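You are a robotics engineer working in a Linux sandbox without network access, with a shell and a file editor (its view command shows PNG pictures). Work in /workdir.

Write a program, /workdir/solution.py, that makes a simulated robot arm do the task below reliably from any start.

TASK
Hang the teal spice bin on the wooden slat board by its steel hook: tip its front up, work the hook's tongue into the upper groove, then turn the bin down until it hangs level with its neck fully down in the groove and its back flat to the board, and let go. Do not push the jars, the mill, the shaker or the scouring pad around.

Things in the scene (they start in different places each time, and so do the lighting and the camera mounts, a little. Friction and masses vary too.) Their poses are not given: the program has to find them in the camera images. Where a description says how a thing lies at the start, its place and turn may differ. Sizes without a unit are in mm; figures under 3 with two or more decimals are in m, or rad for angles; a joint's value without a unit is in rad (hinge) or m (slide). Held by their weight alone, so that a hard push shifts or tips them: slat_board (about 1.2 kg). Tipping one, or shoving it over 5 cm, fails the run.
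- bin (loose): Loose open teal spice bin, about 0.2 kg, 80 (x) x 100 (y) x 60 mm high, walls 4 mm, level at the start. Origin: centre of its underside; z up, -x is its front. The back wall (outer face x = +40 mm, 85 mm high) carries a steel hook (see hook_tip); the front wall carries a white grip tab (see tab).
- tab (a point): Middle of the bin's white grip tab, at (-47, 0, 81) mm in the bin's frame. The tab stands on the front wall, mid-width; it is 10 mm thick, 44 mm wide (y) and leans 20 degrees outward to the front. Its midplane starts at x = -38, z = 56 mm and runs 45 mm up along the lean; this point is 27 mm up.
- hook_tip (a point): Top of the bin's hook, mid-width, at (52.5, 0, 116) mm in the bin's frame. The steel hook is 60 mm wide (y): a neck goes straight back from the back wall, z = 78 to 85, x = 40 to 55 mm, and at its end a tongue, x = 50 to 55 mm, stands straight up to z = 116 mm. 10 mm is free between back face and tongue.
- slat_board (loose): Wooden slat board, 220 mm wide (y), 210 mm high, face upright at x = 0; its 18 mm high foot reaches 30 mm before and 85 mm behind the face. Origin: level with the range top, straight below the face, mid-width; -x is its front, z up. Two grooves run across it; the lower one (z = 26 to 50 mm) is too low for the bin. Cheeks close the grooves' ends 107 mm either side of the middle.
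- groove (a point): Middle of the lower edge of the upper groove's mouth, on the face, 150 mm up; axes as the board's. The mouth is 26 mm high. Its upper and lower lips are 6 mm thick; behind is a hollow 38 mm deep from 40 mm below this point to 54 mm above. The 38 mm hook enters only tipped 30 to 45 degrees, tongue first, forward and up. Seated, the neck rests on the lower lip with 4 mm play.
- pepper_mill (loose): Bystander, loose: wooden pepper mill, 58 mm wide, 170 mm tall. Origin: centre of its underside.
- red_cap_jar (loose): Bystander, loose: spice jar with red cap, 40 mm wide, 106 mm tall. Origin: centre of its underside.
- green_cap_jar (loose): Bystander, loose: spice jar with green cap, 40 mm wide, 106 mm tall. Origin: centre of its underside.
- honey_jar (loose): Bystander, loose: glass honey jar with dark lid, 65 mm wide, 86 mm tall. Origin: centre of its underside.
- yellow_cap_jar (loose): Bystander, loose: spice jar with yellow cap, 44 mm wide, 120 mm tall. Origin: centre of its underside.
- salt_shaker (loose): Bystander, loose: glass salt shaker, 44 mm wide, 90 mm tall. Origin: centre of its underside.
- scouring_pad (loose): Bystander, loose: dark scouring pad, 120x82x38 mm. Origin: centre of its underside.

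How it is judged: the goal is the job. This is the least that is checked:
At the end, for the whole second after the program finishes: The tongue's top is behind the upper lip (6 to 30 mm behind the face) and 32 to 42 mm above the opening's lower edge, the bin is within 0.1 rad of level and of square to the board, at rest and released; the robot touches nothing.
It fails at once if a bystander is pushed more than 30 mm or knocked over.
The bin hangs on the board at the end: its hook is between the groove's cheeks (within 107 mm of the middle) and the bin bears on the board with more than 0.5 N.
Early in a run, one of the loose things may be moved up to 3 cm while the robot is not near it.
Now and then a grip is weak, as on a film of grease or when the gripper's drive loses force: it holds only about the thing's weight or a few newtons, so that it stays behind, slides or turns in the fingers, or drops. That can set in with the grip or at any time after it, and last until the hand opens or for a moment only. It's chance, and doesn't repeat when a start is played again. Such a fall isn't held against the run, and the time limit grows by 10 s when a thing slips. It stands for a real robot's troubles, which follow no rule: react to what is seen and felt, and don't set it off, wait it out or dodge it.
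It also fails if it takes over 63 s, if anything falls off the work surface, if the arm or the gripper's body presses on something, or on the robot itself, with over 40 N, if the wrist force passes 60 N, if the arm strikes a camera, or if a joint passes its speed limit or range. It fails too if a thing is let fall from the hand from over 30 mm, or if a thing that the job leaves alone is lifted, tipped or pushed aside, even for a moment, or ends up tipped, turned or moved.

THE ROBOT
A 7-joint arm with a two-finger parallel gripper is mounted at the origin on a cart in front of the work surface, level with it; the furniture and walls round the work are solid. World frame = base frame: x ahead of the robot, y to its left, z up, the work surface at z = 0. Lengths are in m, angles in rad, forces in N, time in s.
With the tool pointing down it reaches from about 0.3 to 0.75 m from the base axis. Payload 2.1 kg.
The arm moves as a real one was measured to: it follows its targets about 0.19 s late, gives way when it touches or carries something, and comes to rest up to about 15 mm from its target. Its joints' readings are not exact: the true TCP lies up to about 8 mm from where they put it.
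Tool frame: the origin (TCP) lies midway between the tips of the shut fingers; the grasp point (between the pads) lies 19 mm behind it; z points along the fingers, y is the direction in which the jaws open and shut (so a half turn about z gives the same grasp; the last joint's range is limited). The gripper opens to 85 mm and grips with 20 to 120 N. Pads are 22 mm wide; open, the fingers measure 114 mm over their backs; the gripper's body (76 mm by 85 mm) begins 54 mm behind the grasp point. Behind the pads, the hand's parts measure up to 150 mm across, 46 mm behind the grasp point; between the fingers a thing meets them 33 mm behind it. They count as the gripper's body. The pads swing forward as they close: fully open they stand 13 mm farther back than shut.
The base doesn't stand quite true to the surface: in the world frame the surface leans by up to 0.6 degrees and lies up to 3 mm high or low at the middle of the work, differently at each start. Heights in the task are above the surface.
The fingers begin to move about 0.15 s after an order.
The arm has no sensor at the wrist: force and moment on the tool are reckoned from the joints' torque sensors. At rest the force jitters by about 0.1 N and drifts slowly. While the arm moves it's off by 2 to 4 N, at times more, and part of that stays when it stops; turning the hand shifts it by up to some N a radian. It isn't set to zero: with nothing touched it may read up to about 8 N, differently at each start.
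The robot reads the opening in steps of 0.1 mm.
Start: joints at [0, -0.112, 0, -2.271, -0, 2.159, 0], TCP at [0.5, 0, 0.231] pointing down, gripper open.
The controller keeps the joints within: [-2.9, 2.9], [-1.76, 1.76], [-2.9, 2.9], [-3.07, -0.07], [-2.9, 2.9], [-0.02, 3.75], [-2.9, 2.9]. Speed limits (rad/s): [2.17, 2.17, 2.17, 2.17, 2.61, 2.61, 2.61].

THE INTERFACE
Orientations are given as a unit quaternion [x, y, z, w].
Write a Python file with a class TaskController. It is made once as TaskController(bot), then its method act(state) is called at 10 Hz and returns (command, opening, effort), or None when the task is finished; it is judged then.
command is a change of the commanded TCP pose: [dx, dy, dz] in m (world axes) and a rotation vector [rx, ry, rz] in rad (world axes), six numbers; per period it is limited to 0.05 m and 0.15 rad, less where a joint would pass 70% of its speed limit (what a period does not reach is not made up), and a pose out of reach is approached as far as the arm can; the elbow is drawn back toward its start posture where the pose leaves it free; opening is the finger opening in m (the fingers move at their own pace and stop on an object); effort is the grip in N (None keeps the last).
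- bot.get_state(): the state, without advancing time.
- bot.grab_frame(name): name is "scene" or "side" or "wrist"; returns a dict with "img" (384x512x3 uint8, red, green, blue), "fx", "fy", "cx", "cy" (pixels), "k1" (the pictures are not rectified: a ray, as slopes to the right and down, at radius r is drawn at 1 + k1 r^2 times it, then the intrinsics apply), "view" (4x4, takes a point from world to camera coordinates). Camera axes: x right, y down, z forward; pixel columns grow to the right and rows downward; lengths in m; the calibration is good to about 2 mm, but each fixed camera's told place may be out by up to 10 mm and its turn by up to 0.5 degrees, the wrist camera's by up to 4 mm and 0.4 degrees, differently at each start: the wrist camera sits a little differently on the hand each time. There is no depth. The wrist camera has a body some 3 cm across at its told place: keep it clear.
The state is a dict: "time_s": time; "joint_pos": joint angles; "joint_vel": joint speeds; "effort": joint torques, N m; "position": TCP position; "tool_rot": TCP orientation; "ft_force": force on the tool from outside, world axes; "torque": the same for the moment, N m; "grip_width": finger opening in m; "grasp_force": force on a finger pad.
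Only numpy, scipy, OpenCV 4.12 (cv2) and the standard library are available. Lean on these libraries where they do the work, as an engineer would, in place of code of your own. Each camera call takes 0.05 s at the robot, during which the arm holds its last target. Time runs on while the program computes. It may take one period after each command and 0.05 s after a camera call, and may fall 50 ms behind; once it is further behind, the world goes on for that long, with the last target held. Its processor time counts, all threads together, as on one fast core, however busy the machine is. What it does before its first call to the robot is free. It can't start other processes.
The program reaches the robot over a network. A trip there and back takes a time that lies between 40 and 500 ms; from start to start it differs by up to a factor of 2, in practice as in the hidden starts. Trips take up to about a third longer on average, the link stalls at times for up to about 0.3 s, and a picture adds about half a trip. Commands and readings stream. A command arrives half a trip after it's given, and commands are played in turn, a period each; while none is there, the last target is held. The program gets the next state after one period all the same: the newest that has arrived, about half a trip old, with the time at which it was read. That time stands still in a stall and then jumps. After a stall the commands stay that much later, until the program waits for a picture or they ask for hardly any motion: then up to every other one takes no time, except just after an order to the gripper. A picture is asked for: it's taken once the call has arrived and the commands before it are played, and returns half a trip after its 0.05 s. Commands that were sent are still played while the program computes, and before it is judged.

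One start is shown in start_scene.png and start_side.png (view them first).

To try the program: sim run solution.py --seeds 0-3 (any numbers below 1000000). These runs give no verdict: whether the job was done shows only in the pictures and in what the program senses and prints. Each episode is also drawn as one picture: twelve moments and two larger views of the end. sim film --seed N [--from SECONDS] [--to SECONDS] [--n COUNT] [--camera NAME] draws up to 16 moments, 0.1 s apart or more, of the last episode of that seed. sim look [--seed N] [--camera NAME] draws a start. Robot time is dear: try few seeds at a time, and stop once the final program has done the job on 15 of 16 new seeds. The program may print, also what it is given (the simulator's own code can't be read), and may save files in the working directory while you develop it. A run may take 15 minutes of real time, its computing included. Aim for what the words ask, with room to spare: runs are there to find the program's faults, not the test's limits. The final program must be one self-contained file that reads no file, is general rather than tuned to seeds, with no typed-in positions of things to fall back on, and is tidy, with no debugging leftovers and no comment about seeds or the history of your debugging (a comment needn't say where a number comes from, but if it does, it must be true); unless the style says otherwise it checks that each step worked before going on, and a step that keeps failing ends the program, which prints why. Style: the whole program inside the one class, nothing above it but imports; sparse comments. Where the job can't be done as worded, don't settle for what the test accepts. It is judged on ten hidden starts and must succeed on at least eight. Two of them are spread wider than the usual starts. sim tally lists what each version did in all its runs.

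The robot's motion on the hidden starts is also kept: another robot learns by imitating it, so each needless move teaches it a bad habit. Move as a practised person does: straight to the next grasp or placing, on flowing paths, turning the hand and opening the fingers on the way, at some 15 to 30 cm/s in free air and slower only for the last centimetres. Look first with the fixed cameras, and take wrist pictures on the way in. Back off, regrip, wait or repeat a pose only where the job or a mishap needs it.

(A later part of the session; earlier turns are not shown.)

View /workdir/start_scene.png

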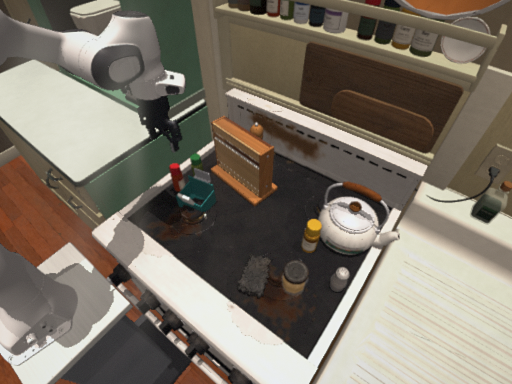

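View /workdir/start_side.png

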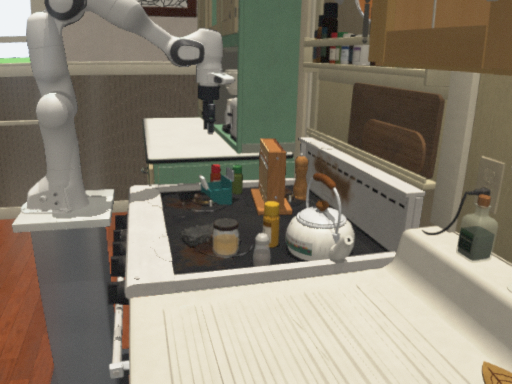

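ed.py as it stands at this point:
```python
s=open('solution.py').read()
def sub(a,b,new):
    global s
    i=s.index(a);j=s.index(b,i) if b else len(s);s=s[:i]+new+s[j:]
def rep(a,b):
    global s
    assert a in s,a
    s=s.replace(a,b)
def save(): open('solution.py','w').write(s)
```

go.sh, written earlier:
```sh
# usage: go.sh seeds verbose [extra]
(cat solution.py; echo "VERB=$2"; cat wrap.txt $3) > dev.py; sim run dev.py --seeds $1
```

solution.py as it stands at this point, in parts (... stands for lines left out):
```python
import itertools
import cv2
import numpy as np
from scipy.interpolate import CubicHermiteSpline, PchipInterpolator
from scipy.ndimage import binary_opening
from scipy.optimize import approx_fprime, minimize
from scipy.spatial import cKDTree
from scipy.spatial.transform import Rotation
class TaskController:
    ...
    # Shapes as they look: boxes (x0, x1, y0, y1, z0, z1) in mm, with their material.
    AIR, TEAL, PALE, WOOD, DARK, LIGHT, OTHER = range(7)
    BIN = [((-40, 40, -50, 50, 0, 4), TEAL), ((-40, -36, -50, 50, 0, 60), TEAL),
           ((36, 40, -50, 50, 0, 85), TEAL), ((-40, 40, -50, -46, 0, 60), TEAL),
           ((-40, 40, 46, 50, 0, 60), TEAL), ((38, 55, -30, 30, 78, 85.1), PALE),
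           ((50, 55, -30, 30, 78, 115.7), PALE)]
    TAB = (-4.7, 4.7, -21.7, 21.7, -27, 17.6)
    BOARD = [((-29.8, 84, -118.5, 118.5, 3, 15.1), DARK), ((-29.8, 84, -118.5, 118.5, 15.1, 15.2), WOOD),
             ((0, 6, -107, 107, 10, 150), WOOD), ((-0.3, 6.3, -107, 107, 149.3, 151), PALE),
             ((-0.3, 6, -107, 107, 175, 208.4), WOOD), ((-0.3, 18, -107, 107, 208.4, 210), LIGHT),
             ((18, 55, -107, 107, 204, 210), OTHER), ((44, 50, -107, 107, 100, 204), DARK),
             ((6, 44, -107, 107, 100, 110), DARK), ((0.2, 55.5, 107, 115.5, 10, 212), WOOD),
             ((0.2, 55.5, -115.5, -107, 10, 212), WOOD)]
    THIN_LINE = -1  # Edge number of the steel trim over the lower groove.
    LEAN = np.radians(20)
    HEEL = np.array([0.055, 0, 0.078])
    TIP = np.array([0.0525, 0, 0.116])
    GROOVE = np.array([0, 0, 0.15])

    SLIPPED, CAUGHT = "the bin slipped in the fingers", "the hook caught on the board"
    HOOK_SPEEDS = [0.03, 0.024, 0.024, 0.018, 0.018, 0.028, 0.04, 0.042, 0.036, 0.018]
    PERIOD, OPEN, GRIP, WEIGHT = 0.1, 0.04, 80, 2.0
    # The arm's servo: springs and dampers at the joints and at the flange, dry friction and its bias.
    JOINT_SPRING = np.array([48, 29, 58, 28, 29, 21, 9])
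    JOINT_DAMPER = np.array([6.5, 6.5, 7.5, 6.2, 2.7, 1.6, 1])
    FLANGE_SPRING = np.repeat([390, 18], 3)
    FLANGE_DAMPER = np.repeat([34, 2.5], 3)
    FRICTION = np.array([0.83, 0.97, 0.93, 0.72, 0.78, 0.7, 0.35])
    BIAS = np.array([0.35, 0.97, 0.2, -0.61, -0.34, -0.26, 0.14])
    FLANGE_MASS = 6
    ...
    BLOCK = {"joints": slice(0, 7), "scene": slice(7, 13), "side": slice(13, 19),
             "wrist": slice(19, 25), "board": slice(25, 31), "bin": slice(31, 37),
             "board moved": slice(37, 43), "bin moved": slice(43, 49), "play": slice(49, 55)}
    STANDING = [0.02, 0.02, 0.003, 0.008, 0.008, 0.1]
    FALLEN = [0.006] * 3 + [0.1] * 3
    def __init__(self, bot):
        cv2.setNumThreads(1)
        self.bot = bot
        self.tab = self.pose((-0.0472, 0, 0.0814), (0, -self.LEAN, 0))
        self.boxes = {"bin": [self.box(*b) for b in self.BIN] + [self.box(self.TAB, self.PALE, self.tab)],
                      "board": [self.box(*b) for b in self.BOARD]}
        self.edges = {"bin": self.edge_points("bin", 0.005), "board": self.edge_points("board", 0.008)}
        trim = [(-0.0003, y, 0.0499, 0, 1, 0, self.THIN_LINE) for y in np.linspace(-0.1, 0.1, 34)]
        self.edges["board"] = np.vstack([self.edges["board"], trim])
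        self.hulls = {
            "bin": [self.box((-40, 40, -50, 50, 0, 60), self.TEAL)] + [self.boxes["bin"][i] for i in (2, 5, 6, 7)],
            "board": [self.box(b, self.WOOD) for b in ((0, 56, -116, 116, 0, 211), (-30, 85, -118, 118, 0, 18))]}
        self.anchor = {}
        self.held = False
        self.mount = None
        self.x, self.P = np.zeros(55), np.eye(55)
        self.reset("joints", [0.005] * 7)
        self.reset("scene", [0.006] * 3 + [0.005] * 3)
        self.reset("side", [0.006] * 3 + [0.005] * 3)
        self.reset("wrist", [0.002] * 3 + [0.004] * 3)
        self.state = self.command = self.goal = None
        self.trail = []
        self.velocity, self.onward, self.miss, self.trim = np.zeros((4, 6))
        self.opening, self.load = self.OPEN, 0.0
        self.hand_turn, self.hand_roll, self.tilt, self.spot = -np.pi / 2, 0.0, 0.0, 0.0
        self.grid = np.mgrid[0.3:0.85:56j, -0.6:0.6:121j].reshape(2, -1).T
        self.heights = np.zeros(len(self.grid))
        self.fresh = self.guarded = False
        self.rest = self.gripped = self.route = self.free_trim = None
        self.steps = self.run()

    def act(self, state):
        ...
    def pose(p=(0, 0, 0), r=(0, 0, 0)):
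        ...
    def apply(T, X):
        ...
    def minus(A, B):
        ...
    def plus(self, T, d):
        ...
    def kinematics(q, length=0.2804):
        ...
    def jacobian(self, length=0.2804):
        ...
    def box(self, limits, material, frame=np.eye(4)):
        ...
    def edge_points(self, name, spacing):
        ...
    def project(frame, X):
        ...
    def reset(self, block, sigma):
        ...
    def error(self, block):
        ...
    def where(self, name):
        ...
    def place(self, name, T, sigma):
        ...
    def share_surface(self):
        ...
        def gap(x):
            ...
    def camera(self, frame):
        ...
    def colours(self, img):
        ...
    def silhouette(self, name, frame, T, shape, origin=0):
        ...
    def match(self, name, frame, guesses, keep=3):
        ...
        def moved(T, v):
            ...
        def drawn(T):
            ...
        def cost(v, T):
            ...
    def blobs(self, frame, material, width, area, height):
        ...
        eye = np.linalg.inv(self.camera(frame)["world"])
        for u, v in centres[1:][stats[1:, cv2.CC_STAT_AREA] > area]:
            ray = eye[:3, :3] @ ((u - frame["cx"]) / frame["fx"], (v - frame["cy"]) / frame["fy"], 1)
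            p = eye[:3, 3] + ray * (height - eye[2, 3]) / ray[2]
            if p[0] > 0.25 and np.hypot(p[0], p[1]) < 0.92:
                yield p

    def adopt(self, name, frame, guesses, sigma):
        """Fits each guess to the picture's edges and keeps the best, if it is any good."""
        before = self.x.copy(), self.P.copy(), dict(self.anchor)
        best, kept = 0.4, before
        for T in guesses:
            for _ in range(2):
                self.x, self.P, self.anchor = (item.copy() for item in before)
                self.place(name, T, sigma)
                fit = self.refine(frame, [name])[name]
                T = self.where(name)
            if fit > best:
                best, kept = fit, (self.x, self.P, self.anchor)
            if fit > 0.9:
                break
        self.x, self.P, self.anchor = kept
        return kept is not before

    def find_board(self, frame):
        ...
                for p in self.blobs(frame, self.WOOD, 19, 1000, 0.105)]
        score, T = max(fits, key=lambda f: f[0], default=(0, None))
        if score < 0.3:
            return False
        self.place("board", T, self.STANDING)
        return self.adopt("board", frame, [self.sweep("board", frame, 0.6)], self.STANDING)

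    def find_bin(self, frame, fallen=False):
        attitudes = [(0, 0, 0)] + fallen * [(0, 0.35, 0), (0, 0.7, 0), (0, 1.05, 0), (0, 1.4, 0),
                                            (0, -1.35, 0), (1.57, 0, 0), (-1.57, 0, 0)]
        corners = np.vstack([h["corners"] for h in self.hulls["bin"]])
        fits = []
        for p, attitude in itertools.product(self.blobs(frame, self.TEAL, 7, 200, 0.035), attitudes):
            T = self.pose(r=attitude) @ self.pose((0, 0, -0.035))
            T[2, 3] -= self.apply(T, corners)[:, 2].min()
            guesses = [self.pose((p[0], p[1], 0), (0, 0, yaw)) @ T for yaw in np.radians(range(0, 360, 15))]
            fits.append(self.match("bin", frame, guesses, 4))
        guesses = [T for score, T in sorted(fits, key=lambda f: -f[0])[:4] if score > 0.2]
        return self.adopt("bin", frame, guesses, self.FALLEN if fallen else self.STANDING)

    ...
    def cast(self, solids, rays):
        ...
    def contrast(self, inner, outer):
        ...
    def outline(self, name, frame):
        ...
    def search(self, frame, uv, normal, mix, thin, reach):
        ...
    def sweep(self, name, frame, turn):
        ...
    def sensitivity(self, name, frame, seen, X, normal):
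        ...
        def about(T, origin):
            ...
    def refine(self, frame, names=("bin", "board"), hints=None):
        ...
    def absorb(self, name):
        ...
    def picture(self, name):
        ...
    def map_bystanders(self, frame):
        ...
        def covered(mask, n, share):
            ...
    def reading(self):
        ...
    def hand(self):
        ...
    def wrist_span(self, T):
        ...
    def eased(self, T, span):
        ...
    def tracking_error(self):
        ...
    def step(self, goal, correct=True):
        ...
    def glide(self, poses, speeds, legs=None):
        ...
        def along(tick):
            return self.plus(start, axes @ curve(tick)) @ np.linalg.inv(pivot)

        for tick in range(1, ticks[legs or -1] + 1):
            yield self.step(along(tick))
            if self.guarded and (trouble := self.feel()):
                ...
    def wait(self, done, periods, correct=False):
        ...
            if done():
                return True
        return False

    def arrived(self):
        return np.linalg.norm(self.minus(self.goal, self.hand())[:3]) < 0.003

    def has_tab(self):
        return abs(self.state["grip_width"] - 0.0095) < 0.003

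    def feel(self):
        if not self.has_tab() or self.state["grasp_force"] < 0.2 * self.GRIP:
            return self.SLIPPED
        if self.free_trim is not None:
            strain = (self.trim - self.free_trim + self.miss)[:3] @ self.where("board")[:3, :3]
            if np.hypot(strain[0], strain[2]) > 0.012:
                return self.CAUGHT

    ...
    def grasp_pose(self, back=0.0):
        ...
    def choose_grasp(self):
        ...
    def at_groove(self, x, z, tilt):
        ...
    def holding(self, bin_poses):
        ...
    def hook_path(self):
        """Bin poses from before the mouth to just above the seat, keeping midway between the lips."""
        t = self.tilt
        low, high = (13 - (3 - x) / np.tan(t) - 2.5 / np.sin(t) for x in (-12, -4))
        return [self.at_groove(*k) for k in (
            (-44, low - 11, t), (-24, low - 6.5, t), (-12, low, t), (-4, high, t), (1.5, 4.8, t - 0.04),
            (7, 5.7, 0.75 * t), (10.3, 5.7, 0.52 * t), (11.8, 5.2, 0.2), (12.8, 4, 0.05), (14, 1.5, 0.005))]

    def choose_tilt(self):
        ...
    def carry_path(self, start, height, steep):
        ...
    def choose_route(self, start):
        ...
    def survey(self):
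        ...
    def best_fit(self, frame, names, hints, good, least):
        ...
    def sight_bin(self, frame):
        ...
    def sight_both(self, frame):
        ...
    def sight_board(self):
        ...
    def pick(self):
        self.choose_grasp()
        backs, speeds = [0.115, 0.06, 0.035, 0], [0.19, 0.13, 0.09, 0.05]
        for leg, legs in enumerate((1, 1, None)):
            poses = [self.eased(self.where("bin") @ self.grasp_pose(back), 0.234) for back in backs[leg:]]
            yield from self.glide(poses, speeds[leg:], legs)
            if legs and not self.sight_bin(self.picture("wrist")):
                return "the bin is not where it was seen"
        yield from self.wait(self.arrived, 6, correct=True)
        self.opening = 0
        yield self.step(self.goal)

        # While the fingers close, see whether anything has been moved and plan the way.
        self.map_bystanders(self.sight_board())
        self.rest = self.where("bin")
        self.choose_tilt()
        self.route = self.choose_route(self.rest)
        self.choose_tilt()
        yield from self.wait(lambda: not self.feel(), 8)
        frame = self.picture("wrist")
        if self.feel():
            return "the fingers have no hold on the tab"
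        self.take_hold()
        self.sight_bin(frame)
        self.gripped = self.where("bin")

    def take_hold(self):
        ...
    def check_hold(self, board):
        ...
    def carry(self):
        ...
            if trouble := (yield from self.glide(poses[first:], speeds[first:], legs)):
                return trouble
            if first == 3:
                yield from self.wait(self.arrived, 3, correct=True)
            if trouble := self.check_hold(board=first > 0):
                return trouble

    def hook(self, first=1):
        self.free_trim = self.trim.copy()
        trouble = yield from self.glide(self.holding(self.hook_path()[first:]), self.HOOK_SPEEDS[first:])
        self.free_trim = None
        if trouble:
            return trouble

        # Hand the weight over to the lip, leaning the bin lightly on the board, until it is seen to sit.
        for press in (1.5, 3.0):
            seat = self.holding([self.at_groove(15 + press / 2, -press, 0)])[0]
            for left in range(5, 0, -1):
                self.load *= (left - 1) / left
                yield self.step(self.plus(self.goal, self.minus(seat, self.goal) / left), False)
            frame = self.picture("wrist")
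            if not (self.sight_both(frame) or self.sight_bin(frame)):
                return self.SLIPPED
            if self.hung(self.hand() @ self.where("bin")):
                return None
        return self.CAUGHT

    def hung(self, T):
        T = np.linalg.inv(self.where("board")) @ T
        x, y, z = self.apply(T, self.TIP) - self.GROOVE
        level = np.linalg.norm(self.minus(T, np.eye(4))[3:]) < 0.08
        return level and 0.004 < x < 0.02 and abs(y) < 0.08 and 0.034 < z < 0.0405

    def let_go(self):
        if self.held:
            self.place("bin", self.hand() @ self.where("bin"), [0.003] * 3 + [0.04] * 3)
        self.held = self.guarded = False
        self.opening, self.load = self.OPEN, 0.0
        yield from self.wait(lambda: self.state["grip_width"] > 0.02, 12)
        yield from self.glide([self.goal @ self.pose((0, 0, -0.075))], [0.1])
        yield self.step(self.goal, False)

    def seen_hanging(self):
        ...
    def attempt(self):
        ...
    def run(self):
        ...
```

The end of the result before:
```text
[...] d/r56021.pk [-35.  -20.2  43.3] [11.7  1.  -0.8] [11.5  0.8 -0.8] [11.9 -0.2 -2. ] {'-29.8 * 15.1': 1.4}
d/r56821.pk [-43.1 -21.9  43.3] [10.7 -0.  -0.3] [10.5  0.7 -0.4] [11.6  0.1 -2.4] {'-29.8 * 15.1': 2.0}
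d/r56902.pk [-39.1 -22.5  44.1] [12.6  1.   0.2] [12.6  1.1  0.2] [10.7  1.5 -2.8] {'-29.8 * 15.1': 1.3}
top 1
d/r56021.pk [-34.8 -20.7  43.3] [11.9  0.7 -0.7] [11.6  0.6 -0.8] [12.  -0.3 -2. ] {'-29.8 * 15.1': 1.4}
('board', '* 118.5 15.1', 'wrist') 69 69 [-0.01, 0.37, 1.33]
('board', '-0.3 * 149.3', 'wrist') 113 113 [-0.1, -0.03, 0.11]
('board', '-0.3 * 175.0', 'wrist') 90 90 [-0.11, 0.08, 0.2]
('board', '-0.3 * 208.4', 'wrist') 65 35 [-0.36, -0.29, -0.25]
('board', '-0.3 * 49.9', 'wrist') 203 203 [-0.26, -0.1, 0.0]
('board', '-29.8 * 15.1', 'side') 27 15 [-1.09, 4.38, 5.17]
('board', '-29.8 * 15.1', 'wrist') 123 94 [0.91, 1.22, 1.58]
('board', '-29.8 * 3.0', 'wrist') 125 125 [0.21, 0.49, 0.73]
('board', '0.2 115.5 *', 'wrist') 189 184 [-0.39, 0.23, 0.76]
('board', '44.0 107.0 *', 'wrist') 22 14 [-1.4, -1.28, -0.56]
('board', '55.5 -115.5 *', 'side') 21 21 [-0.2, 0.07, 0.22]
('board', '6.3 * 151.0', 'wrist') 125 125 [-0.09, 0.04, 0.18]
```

```bash
cd /workdir; python3 - <<'E'
from ed import *
rep("0.0499","0.0503");rep("3, 15.1), DARK), ((-29.8, 84, -118.5, 118.5, 15.1, 15.2)","2, 14.1), DARK), ((-29.8, 84, -118.5, 118.5, 14.1, 14.2)")
rep("(10.3, 5.7, 0.52 * t), (11.8, 5.2, 0.2), (12.8, 4, 0.05), (14, 1.5, 0.005))]","(10.8, 5.7, 0.52 * t), (12.5, 5.5, 0.2), (13.7, 4.5, 0.05), (15.5, 2.5, 0))]")
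sub("    def feel(","        if self.free_trim is",'''    def gripping(self):
        return abs(self.state["grip_width"] - 0.0095) < 0.003 and self.state["grasp_force"] > 0.25 * self.GRIP

    def feel(self):
        """Trouble with the held bin. While a slip is being dealt with, only losing the bin counts."""
        self.weak_periods = 0 if self.gripping() else self.weak_periods + 1
        if self.state["grip_width"] < 0.005:
            return self.LOST
        if self.guarded and self.weak_periods > 1:
            return self.SLIPPED
''')
sub("    def has_tab(","    def gripping","")
rep("if self.guarded and (trouble","if self.held and (trouble")
rep("""wait(lambda: not self.feel(), 8)""","wait(self.gripping, 8)")
rep("        if self.feel():\n","        if not self.gripping():\n")
rep("> 0.012:","> 0.009:")
rep("        self.fresh = self.guarded = False\n","        self.fresh = self.guarded = False\n        self.weak_periods = 0\n")
sub("    SLIPPED, CAUGHT","    HOOK_SPEEDS",'''    SLIPPED = "the bin slipped in the fingers"
    LOST = "the bin left the fingers"
    CAUGHT = "the hook caught on the board"
''')
rep("    def hook(self, first=1):\n","    def hook(self, first):\n")
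sub("    def let_go(",None,'''    def stage(self):
        """Which pose of the hook's path the held bin is nearest to; None if it is away from the groove."""
        T, marks = self.hand() @ self.where("bin"), np.array([self.HEEL, self.TIP])
        gaps = [np.abs(self.apply(T, marks) - self.apply(P, marks))[:, ::2].max() for P in self.hook_path()]
        return int(np.argmin(gaps)) if min(gaps) < 0.025 else None

    def let_go(self):
        if self.held:
            self.place("bin", self.hand() @ self.where("bin"), self.RELEASED)
        self.held = self.guarded = False
        self.opening, self.load = self.OPEN, 0.0
        yield from self.wait(lambda: self.state["grip_width"] > 0.02, 12)
        away = self.goal @ self.pose((0, 0, -0.075))
        if self.goal[:3, 2] @ self.where("board")[:3, 0] < 0:
            away = self.at_groove(-110, 100, 0) @ self.grasp_pose()
        yield from self.glide([away], [0.1])
        yield self.step(self.goal, False)

    def seen_hanging(self):
        frame = self.picture("wrist")
        return (self.sight_both(frame) or self.sight_bin(frame)) and self.hung(self.where("bin"))

    def attempt(self):
        if trouble := (yield from self.pick()):
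            return trouble
        stage = self.stage()
        if stage is None and (trouble := (yield from self.carry())):
            return trouble
        if trouble := (yield from self.hook(stage or 1)):
            return trouble
        yield from self.let_go()
        return None if self.seen_hanging() else "the bin is not seen to hang level in the groove"

    # ---------------------------------------------------------------- mishaps

    def put_down(self, trouble):
        """Hangs an ill-held bin if its tongue is in already; otherwise stands it on the range top."""
        stage = self.stage()
        if stage and stage >= 2 and trouble == self.SLIPPED:
            if (yield from self.hook(min(stage + 1, 9))) != self.CAUGHT:
                return
            stage = self.stage()
        if stage is not None:
            if (yield from self.glide(self.holding(self.hook_path()[stage::-1]), [0.045] * (stage + 1))):
                return
        now = self.goal @ self.where("bin")
        spot = min((self.rest, self.at_groove(-75, -72, 0)), key=lambda T: np.linalg.norm((T - now)[:2, 3])
                   + (T is not self.rest and self.heights[np.hypot(*(self.grid - T[:2, 3]).T) < 0.08].any()))
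        far = np.linalg.norm((spot - now)[:2, 3]) > 0.04
        above = self.pose((0, 0, (now - spot)[2, 3] * (1 if far else 0.4))) @ spot
        if not (yield from self.glide(self.holding([above, spot]), [0.15, 0.09])):
            self.load = 0.0
            yield from self.wait(self.arrived, 4)

    def relocate(self):
        """Finds the bin again: where it was let go, where it was taken from, on the board, or anywhere."""
        guesses = [self.where("bin"), self.at_groove(12, 0, -0.035)] + [self.rest] * (self.rest is not None)
        if self.adopt("bin", self.picture("wrist"), guesses, self.RELEASED, 0.75):
            return True
        return self.find_bin(self.sight_board(), guesses)

    def graspable(self):
        """Whether the bin stands about upright, with room for the hand before the board."""
        body = self.box((-65, 65, -45, 45, 45, 130), self.OTHER, self.where("bin") @ self.tab)["corners"]
        x, y, z = self.apply(np.linalg.inv(self.where("board")), body).T
        return self.where("bin")[2, 2] > 0.7 and not np.any((x > 0) & (np.abs(y) < 0.13) & (z < 0.215))

    def run(self):
        self.command = self.goal = self.reading()
        self.trail = [self.goal] * 8
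        if trouble := self.survey():
            return print(f"Giving up: {trouble}.")
        for _ in range(4):
            if not (trouble := (yield from self.attempt())):
                return print("The bin hangs on the board.")
            print(f"At {self.state['time_s']:.1f} s {trouble}.")
            self.guarded = False
            if self.held and trouble != self.LOST:
                self.sight_bin(self.picture("wrist"))
                yield from self.put_down(trouble)
            if self.opening == 0:
                yield from self.let_go()
            if not self.relocate():
                return print("Giving up: the bin cannot be found again.")
            if self.hung(self.where("bin")):
                return print("The bin hangs on the board.")
            if not self.graspable():
                return print("Giving up: the bin lies so that its tab cannot be grasped.")
        print(f"Giving up after four tries: {trouble}.")
''')
rep("def adopt(self, name, frame, guesses, sigma):","def adopt(self, name, frame, guesses, sigma, least=0.4):")
rep("best, kept = 0.4, before","best, kept = least, before")
rep("def find_bin(self, frame, fallen=False):\n","def find_bin(self, frame, expected=()):\n        \"\"\"Looks for the bin upright or, once it has been handled, also where expected or fallen over.\"\"\"\n        fallen = bool(expected)\n")
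rep("""return self.adopt("bin", frame, guesses, self.FALLEN""","""return self.adopt("bin", frame, [*expected, *guesses], self.FALLEN""")
rep("    FALLEN =","    RELEASED = [0.003] * 3 + [0.04] * 3\n    FALLEN =")
save()
t=open('wrap.txt').read().replace("            if VERB: print('cam'","""            Hk=[l for l in s.log if l['hook']]
            if Hk: print('  strain %.1f'%max(np.linalg.norm((l['trim']-Hk[0]['trim']+l['miss'])[[0,2]])*1e3 for l in Hk),'Fx %.1f'%min(l['st']['ft_force'][0]-Hk[0]['st']['ft_force'][0] for l in Hk),'seat',[l for l in s.log if l['held']][-1]['heel'],'pics',len(s.F))
            if VERB: print('cam'""");open('wrap.txt','w').write(t)
E
mkdir -p old; mv d/r5*.pk old/; cp old/r56021.pk old/k.pk; sh go.sh 4,15,17,21 1 | grep -v " 0.[12] scene"
```

```text
seed 4: ran (1.66 s, 0.11 s of it while the program computed)
  peaks (forces smoothed over 0.04 s; joint_speed as a share of its limit): {'wrist_N': 0.03, 'joint_speed': 0.0}
  printed:
    Traceback (most recent call last):
      File "/workdir/dev.py", line 913, in act
        try: r = super().act(st)
                 ~~~~~~~~~~~^^^^
      File "/workdir/dev.py", line 91, in act
        return next(self.steps, None)
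      File "/workdir/dev.py", line 872, in run
        if trouble := self.survey():
                      ~~~~~~~~~~~^^
      File "/workdir/dev.py", line 679, in survey
        self.sight_bin()
        ~~~~~~~~~~~~~~^^
    TypeError: TaskController.sight_bin() missing 1 required positional argument: 'frame'
    
    r56666 end [-195.1  -55.5  -72.    -0.     0.    -8.7] tilt 0 turn -90 roll 0 spot 0.0 None board [ 704.6 -135.     0.7]
    cam [0. 0. 0. 0. 0. 0.] joints [0. 0. 0. 0. 0. 0. 0.]
seed 15: ran (1.67 s, 0.12 s of it while the program computed)
  peaks (forces smoothed over 0.04 s; joint_speed as a share of its limit): {'wrist_N': 0.04, 'joint_speed': 0.0}
  printed:
    Traceback (most recent call last):
      File "/workdir/dev.py", line 913, in act
        try: r = super().act(st)
                 ~~~~~~~~~~~^^^^
      File "/workdir/dev.py", line 91, in act
        return next(self.steps, None)
      File "/workdir/dev.py", line 872, in run
        if trouble := self.survey():
                      ~~~~~~~~~~~^^
      File "/workdir/dev.py", line 679, in survey
        self.sight_bin()
        ~~~~~~~~~~~~~~^^
    TypeError: TaskController.sight_bin() missing 1 required positional argument: 'frame'
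    
    r56733 end [-142.4   37.4  -72.     0.     0.    20.7] tilt 0 turn -90 roll 0 spot 0.0 None board [ 626.7 -218.9   -0.4]
    cam [0. 0. 0. 0. 0. 0.] joints [0. 0. 0. 0. 0. 0. 0.]
seed 17: ran (1.64 s, 0.12 s of it while the program computed)
  peaks (forces smoothed over 0.04 s; joint_speed as a share of its limit): {'wrist_N': 0.05, 'joint_speed': 0.0}
  printed:
    Traceback (most recent call last):
      File "/workdir/dev.py", line 913, in act
        try: r = super().act(st)
                 ~~~~~~~~~~~^^^^
      File "/workdir/dev.py", line 91, in act
        return next(self.steps, None)
      File "/workdir/dev.py", line 872, in run
        if trouble := self.survey():
                      ~~~~~~~~~~~^^
      File "/workdir/dev.py", line 679, in survey
        self.sight_bin()
        ~~~~~~~~~~~~~~^^
    TypeError: TaskController.sight_bin() missing 1 required positional argument: 'frame'
    
    r56353 end [-98.2 -32.9 -72.    0.    0.    9.6] tilt 0 turn -90 roll 0 spot 0.0 None board [ 644.8 -229.8    0.9]
    cam [0. 0. 0. 0. 0. 0.] joints [0. 0. 0. 0. 0. 0. 0.]
seed 21: ran (1.63 s, 0.12 s of it while the program computed)
  peaks (forces smoothed over 0.04 s; joint_speed as a share of its limit): {'wrist_N': 0.03, 'joint_speed': 0.0}
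  printed:
    Traceback (most recent call last):
      File "/workdir/dev.py", line 913, in act
        try: r = super().act(st)
                 ~~~~~~~~~~~^^^^
      File "/workdir/dev.py", line 91, in act
        return next(self.steps, None)
      File "/workdir/dev.py", line 872, in run
        if trouble := self.survey():
                      ~~~~~~~~~~~^^
      File "/workdir/dev.py", line 679, in survey
        self.sight_bin()
        ~~~~~~~~~~~~~~^^
    TypeError: TaskController.sight_bin() missing 1 required positional argument: 'frame'
    
    r56626 end [-146.2  -70.1  -72.     0.     0.   -11.3] tilt 0 turn -90 roll 0 spot 0.0 None board [ 650.3 -182.     2.2]
    cam [0. 0. 0. 0. 0. 0.] joints [0. 0. 0. 0. 0. 0. 0.]
4 run
```

```bash
cd /workdir; sed -i 's/self.sight_bin()$/self.sight_bin(self.picture("wrist"))/' solution.py; wc -l solution.py; grep -o "    def [a-z_]*" solution.py | sort | uniq -d; sh go.sh 4 1 | grep -v " 0.[12] scene" | tee o.txt; grep -q Traceback o.txt || sh go.sh 15,17,21 1 | grep -v " 0.[12] scene"
```

```text
890 solution.py
seed 4: ran (18.82 s, 0.23 s of it while the program computed)
  peaks (forces smoothed over 0.04 s; joint_speed as a share of its limit): {'wrist_N': 7.94, 'joint_speed': 0.56}
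  printed:
    0.5 wrist {'bin': 0.24} heel [-192.   -51.3  -77.1   -1.2   -0.6   -9.1] 
    0.5 wrist {'bin': 0.74} heel [-194.6  -54.3  -73.5   -0.2   -0.7   -8.8] 
    3.0 wrist {'bin': 0.84} heel [-194.7  -54.5  -73.1   -0.5   -0.8   -9. ] 
    3.6 wrist {'bin': 0.76} heel [-194.5  -54.3  -73.3   -0.6   -0.8   -9.1] 
    5.5 scene {'board': 0.89} heel [-194.5  -54.4  -73.6   -0.6   -0.8   -9. ] 
    5.9 wrist {'bin': 0.87} heel [-194.3  -54.6  -72.9   -0.7   -0.6   -9. ] 
    6.4 wrist {'bin': 0.89} heel [-191.8  -53.7  -50.6   -0.9   -1.    -8.8] slip [ 0.2  0.2  0.7  0.6 -0.1 -0.1]
    8.5 wrist {'bin': 0.99, 'board': 0.88} heel [-57.4 -26.4 116.4  -0.4   1.2   0.6] slip [ 0.5 -0.   0.3  0.4 -0.1 -0.1]
    10.1 wrist {'bin': 1.0, 'board': 1.0} heel [-37.3 -22.2 -27.7  -0.2  43.9   0.2] slip [ 0.3 -0.2 -1.   0.4 -0.1 -0.1]
    15.8 wrist {'bin': 1.0, 'board': 0.85} heel [ 13.2 -24.5  -1.5  -0.3  -0.2  -0.1] slip [ 0.3 -0.2 -1.1  0.3 -0.1 -0.1]
    17.5 wrist {'bin': 1.0, 'board': 0.86} heel [ 11.8 -25.6   0.3  -0.9  -2.3  -0.6] 
    The bin hangs on the board.
    r56666 end [ 11.8 -25.6   0.3  -0.9  -2.3  -0.6] tilt 43 turn -90 roll 18 spot -0.022 [0.195, 1] board [ 713.  -136.7    0.7]
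      strain 6.3 Fx -4.1 seat [ 14.1 -23.2   3.   -0.3  -0.4  -0. ] pics 11
    cam [-0.3 -1.   2.3  0.5  3.1 -2.3] joints [ 3.2  2.6 -0.  -3.1  5.2 -7.4  1.2]
seed 4 drawn, picture: /workdir/pics/film_15_4.png
1 run
seed 15: ran (17.1 s, 0.28 s of it while the program computed)
  peaks (forces smoothed over 0.04 s; joint_speed as a share of its limit): {'wrist_N': 5.21, 'joint_speed': 0.61}
  printed:
    0.5 wrist {'bin': 0.77} heel [-142.    38.7  -74.5   -0.7   -0.4   20.8] 
    2.5 wrist {'bin': 0.08} heel [-140.8   39.4  -74.6   -0.6   -0.4   26. ] 
    2.5 wrist {'bin': 1.0} heel [-153.7   15.8  -74.2   -0.6   -0.4   20.4] 
    3.1 wrist {'bin': 0.93} heel [-153.3   16.3  -74.    -0.5   -0.4   20.5] 
    4.6 scene {'board': 0.99} heel [-153.2   16.6  -74.    -0.5   -0.3   20.5] 
    5.0 wrist {'bin': 0.95} heel [-153.9   15.3  -73.3   -0.7   -0.2   20.3] 
    5.6 wrist {'bin': 0.95} heel [-148.3   13.5  -46.1   -0.8   -0.3   20.5] slip [ 0. -0. -0. -0. -0. -0.]
    6.9 wrist {'bin': 0.95, 'board': 0.56} heel [-61.9  -9.5  22.6  -0.4   1.8  -1.9] slip [ 1.7  0.1 -1.  -0.1  0.1 -0. ]
    6.9 wrist {'bin': 0.97, 'board': 0.6} heel [-61.7 -10.4  22.4  -0.2   1.8  -1.8] slip [ 1.8  0.1 -1.  -0.1  0.1 -0. ]
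    6.9 wrist {'bin': 0.97, 'board': 0.6} heel [-61.7 -11.9  22.4   0.    1.9  -1.6] slip [ 2.1  0.  -1.  -0.1  0.1 -0. ]
    8.5 wrist {'bin': 0.98, 'board': 0.96} heel [-39.1   0.2 -25.3   0.2  44.1   0.3] slip [ 1.5 -0.1 -2.5 -0.   0.  -0.1]
    14.3 wrist {'bin': 0.98, 'board': 0.88} heel [13.8 -1.1  0.6 -0.1 -0.1 -0. ] slip [ 1.7 -0.3 -1.  -0.1  0.  -0.1]
    15.7 wrist {'bin': 1.0, 'board': 0.88} heel [12.  -1.8 -0.  -0.1 -1.9  0.1] 
    The bin hangs on the board.
    r56733 end [12.  -1.8 -0.  -0.1 -1.9  0.1] tilt 43 turn -90 roll 6 spot 0.0 [0.1, 0] board [ 631.2 -217.2   -0.9]
      strain 7.2 Fx -2.3 seat [11.7  0.2  2.1 -0.2 -0.1  0. ] pics 11
    cam [-3.2 -0.8  0.2 -1.9  0.5  1.8] joints [-0.9  2.5 -1.6 -3.   5.  -9.3 -1.2]
seed 17: ran (17.24 s, 0.3 s of it while the program computed)
  peaks (forces smoothed over 0.04 s; joint_speed as a share of its limit): {'wrist_N': 4.07, 'joint_speed': 0.59}
  printed:
    0.5 wrist {'bin': 1.0} heel [-99.1 -33.7 -73.6   0.1  -0.3   9.7] 
    2.5 wrist {'bin': 0.98} heel [-99.1 -33.7 -73.7  -0.   -0.3   9.5] 
    3.2 wrist {'bin': 0.92} heel [-99.2 -33.8 -73.6  -0.   -0.3   9.5] 
    4.6 scene {'board': 0.76} heel [-111.8  -47.7  -74.3   -0.1   -0.2    9.4] 
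    5.0 wrist {'bin': 0.99} heel [-112.4  -47.7  -73.7    0.    -0.6    9.1] 
    5.5 wrist {'bin': 0.98} heel [-106.5  -48.6  -51.3   -0.5   -0.3    9.5] slip [-0.1  0.   0.   0.   0.   0. ]
    6.7 wrist {'bin': 0.99, 'board': 0.87} heel [-69.2   0.3  24.8  -0.1   1.2  -0.1] slip [ 0.6 -0.1 -0.1  0.   0.2  0. ]
    8.2 wrist {'bin': 0.99, 'board': 1.0} heel [-42.6  -1.1 -25.5   0.4  43.7   0. ] slip [ 0.7 -0.1  0.9  0.   0.1  0. ]
    14.2 wrist {'bin': 0.99, 'board': 0.85} heel [13.7 -1.3  0.4 -0.3 -0.2  0. ] slip [ 0.5 -0.1  1.   0.1  0.2 -0. ]
    15.8 wrist {'bin': 0.99, 'board': 0.64} heel [11.1 -2.5  1.1 -0.1 -2.7 -0. ] 
    15.8 wrist {'bin': 0.99, 'board': 0.63} heel [11.2 -2.6  1.  -0.4 -2.7 -0.3] 
    15.8 wrist {'bin': 0.99, 'board': 0.63} heel [11.1 -2.6  1.1 -0.1 -2.7 -0. ] 
    The bin hangs on the board.
    r56353 end [11.1 -2.5  1.1 -0.1 -2.7 -0. ] tilt 43 turn -90 roll 0 spot 0.0 [0.1, 0] board [ 661.2 -218.1    1.8]
      strain 8.4 Fx -1.5 seat [13.3 -0.1  2.2 -0.2 -0.2  0. ] pics 11
    cam [-0.4 -1.7 -2.2  0.8 -0.1  3.6] joints [  2.9   1.6   1.2  -2.6   4.  -10.4  -4.2]
seed 21: ran (17.17 s, 0.23 s of it while the program computed)
  peaks (forces smoothed over 0.04 s; joint_speed as a share of its limit): {'wrist_N': 4.37, 'joint_speed': 0.58}
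  printed:
    0.5 wrist {'bin': 0.92} heel [-145.7  -69.7  -71.6   -0.2   -0.2  -11.4] 
    2.9 wrist {'bin': 0.9} heel [-145.9  -69.9  -71.1   -0.5   -0.1  -11.5] 
    3.5 wrist {'bin': 0.99} heel [-145.9  -69.9  -71.    -0.6    0.   -11.5] 
    4.9 scene {'board': 0.98} heel [-165.8  -71.3  -71.8   -0.6    0.   -11.7] 
    5.3 wrist {'bin': 0.93} heel [-165.6  -70.5  -71.5   -0.7    0.   -11.8] 
    5.8 wrist {'bin': 0.95} heel [-163.   -75.8  -48.    -1.     0.2  -11.7] slip [-0.1 -0.   0.  -0.   0.   0. ]
    6.9 wrist {'bin': 0.99, 'board': 0.94} heel [-59.3  -0.4  27.1  -0.1   0.1   0.8] slip [-0.  -0.1 -0.1 -0.1  0.1  0.1]
    8.5 wrist {'bin': 0.99, 'board': 0.89} heel [-42.   -1.5 -26.3  -0.5  44.4   0.6] slip [ 0.3 -0.2  0.3 -0.1  0.2  0. ]
    14.4 wrist {'bin': 0.98, 'board': 0.97} heel [13.8 -1.7 -0.6 -0.3 -0.  -0.1] slip [ 0.4 -0.2  0.5 -0.1  0.2 -0. ]
    15.8 wrist {'bin': 0.99, 'board': 0.91} heel [11.  -2.6  1.3 -0.6 -2.4 -0.4] 
    The bin hangs on the board.
    r56626 end [11.  -2.6  1.3 -0.6 -2.4 -0.4] tilt 43 turn -90 roll 18 spot 0.0 [0.1, 0] board [ 672.3 -182.     1.9]
      strain 8.1 Fx -1.1 seat [13.5 -0.4  2.2 -0.2 -0.1  0. ] pics 11
    cam [ 0.4 -1.9 -0.6 -2.   2.8  0.3] joints [  2.8   0.6  -1.1  -0.3   4.  -10.7  -0. ]
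seed 15 drawn, picture: /workdir/pics/film_18_15.png
seed 17 drawn, picture: /workdir/pics/film_18_17.png
seed 21 drawn, picture: /workdir/pics/film_18_21.png
3 run
```

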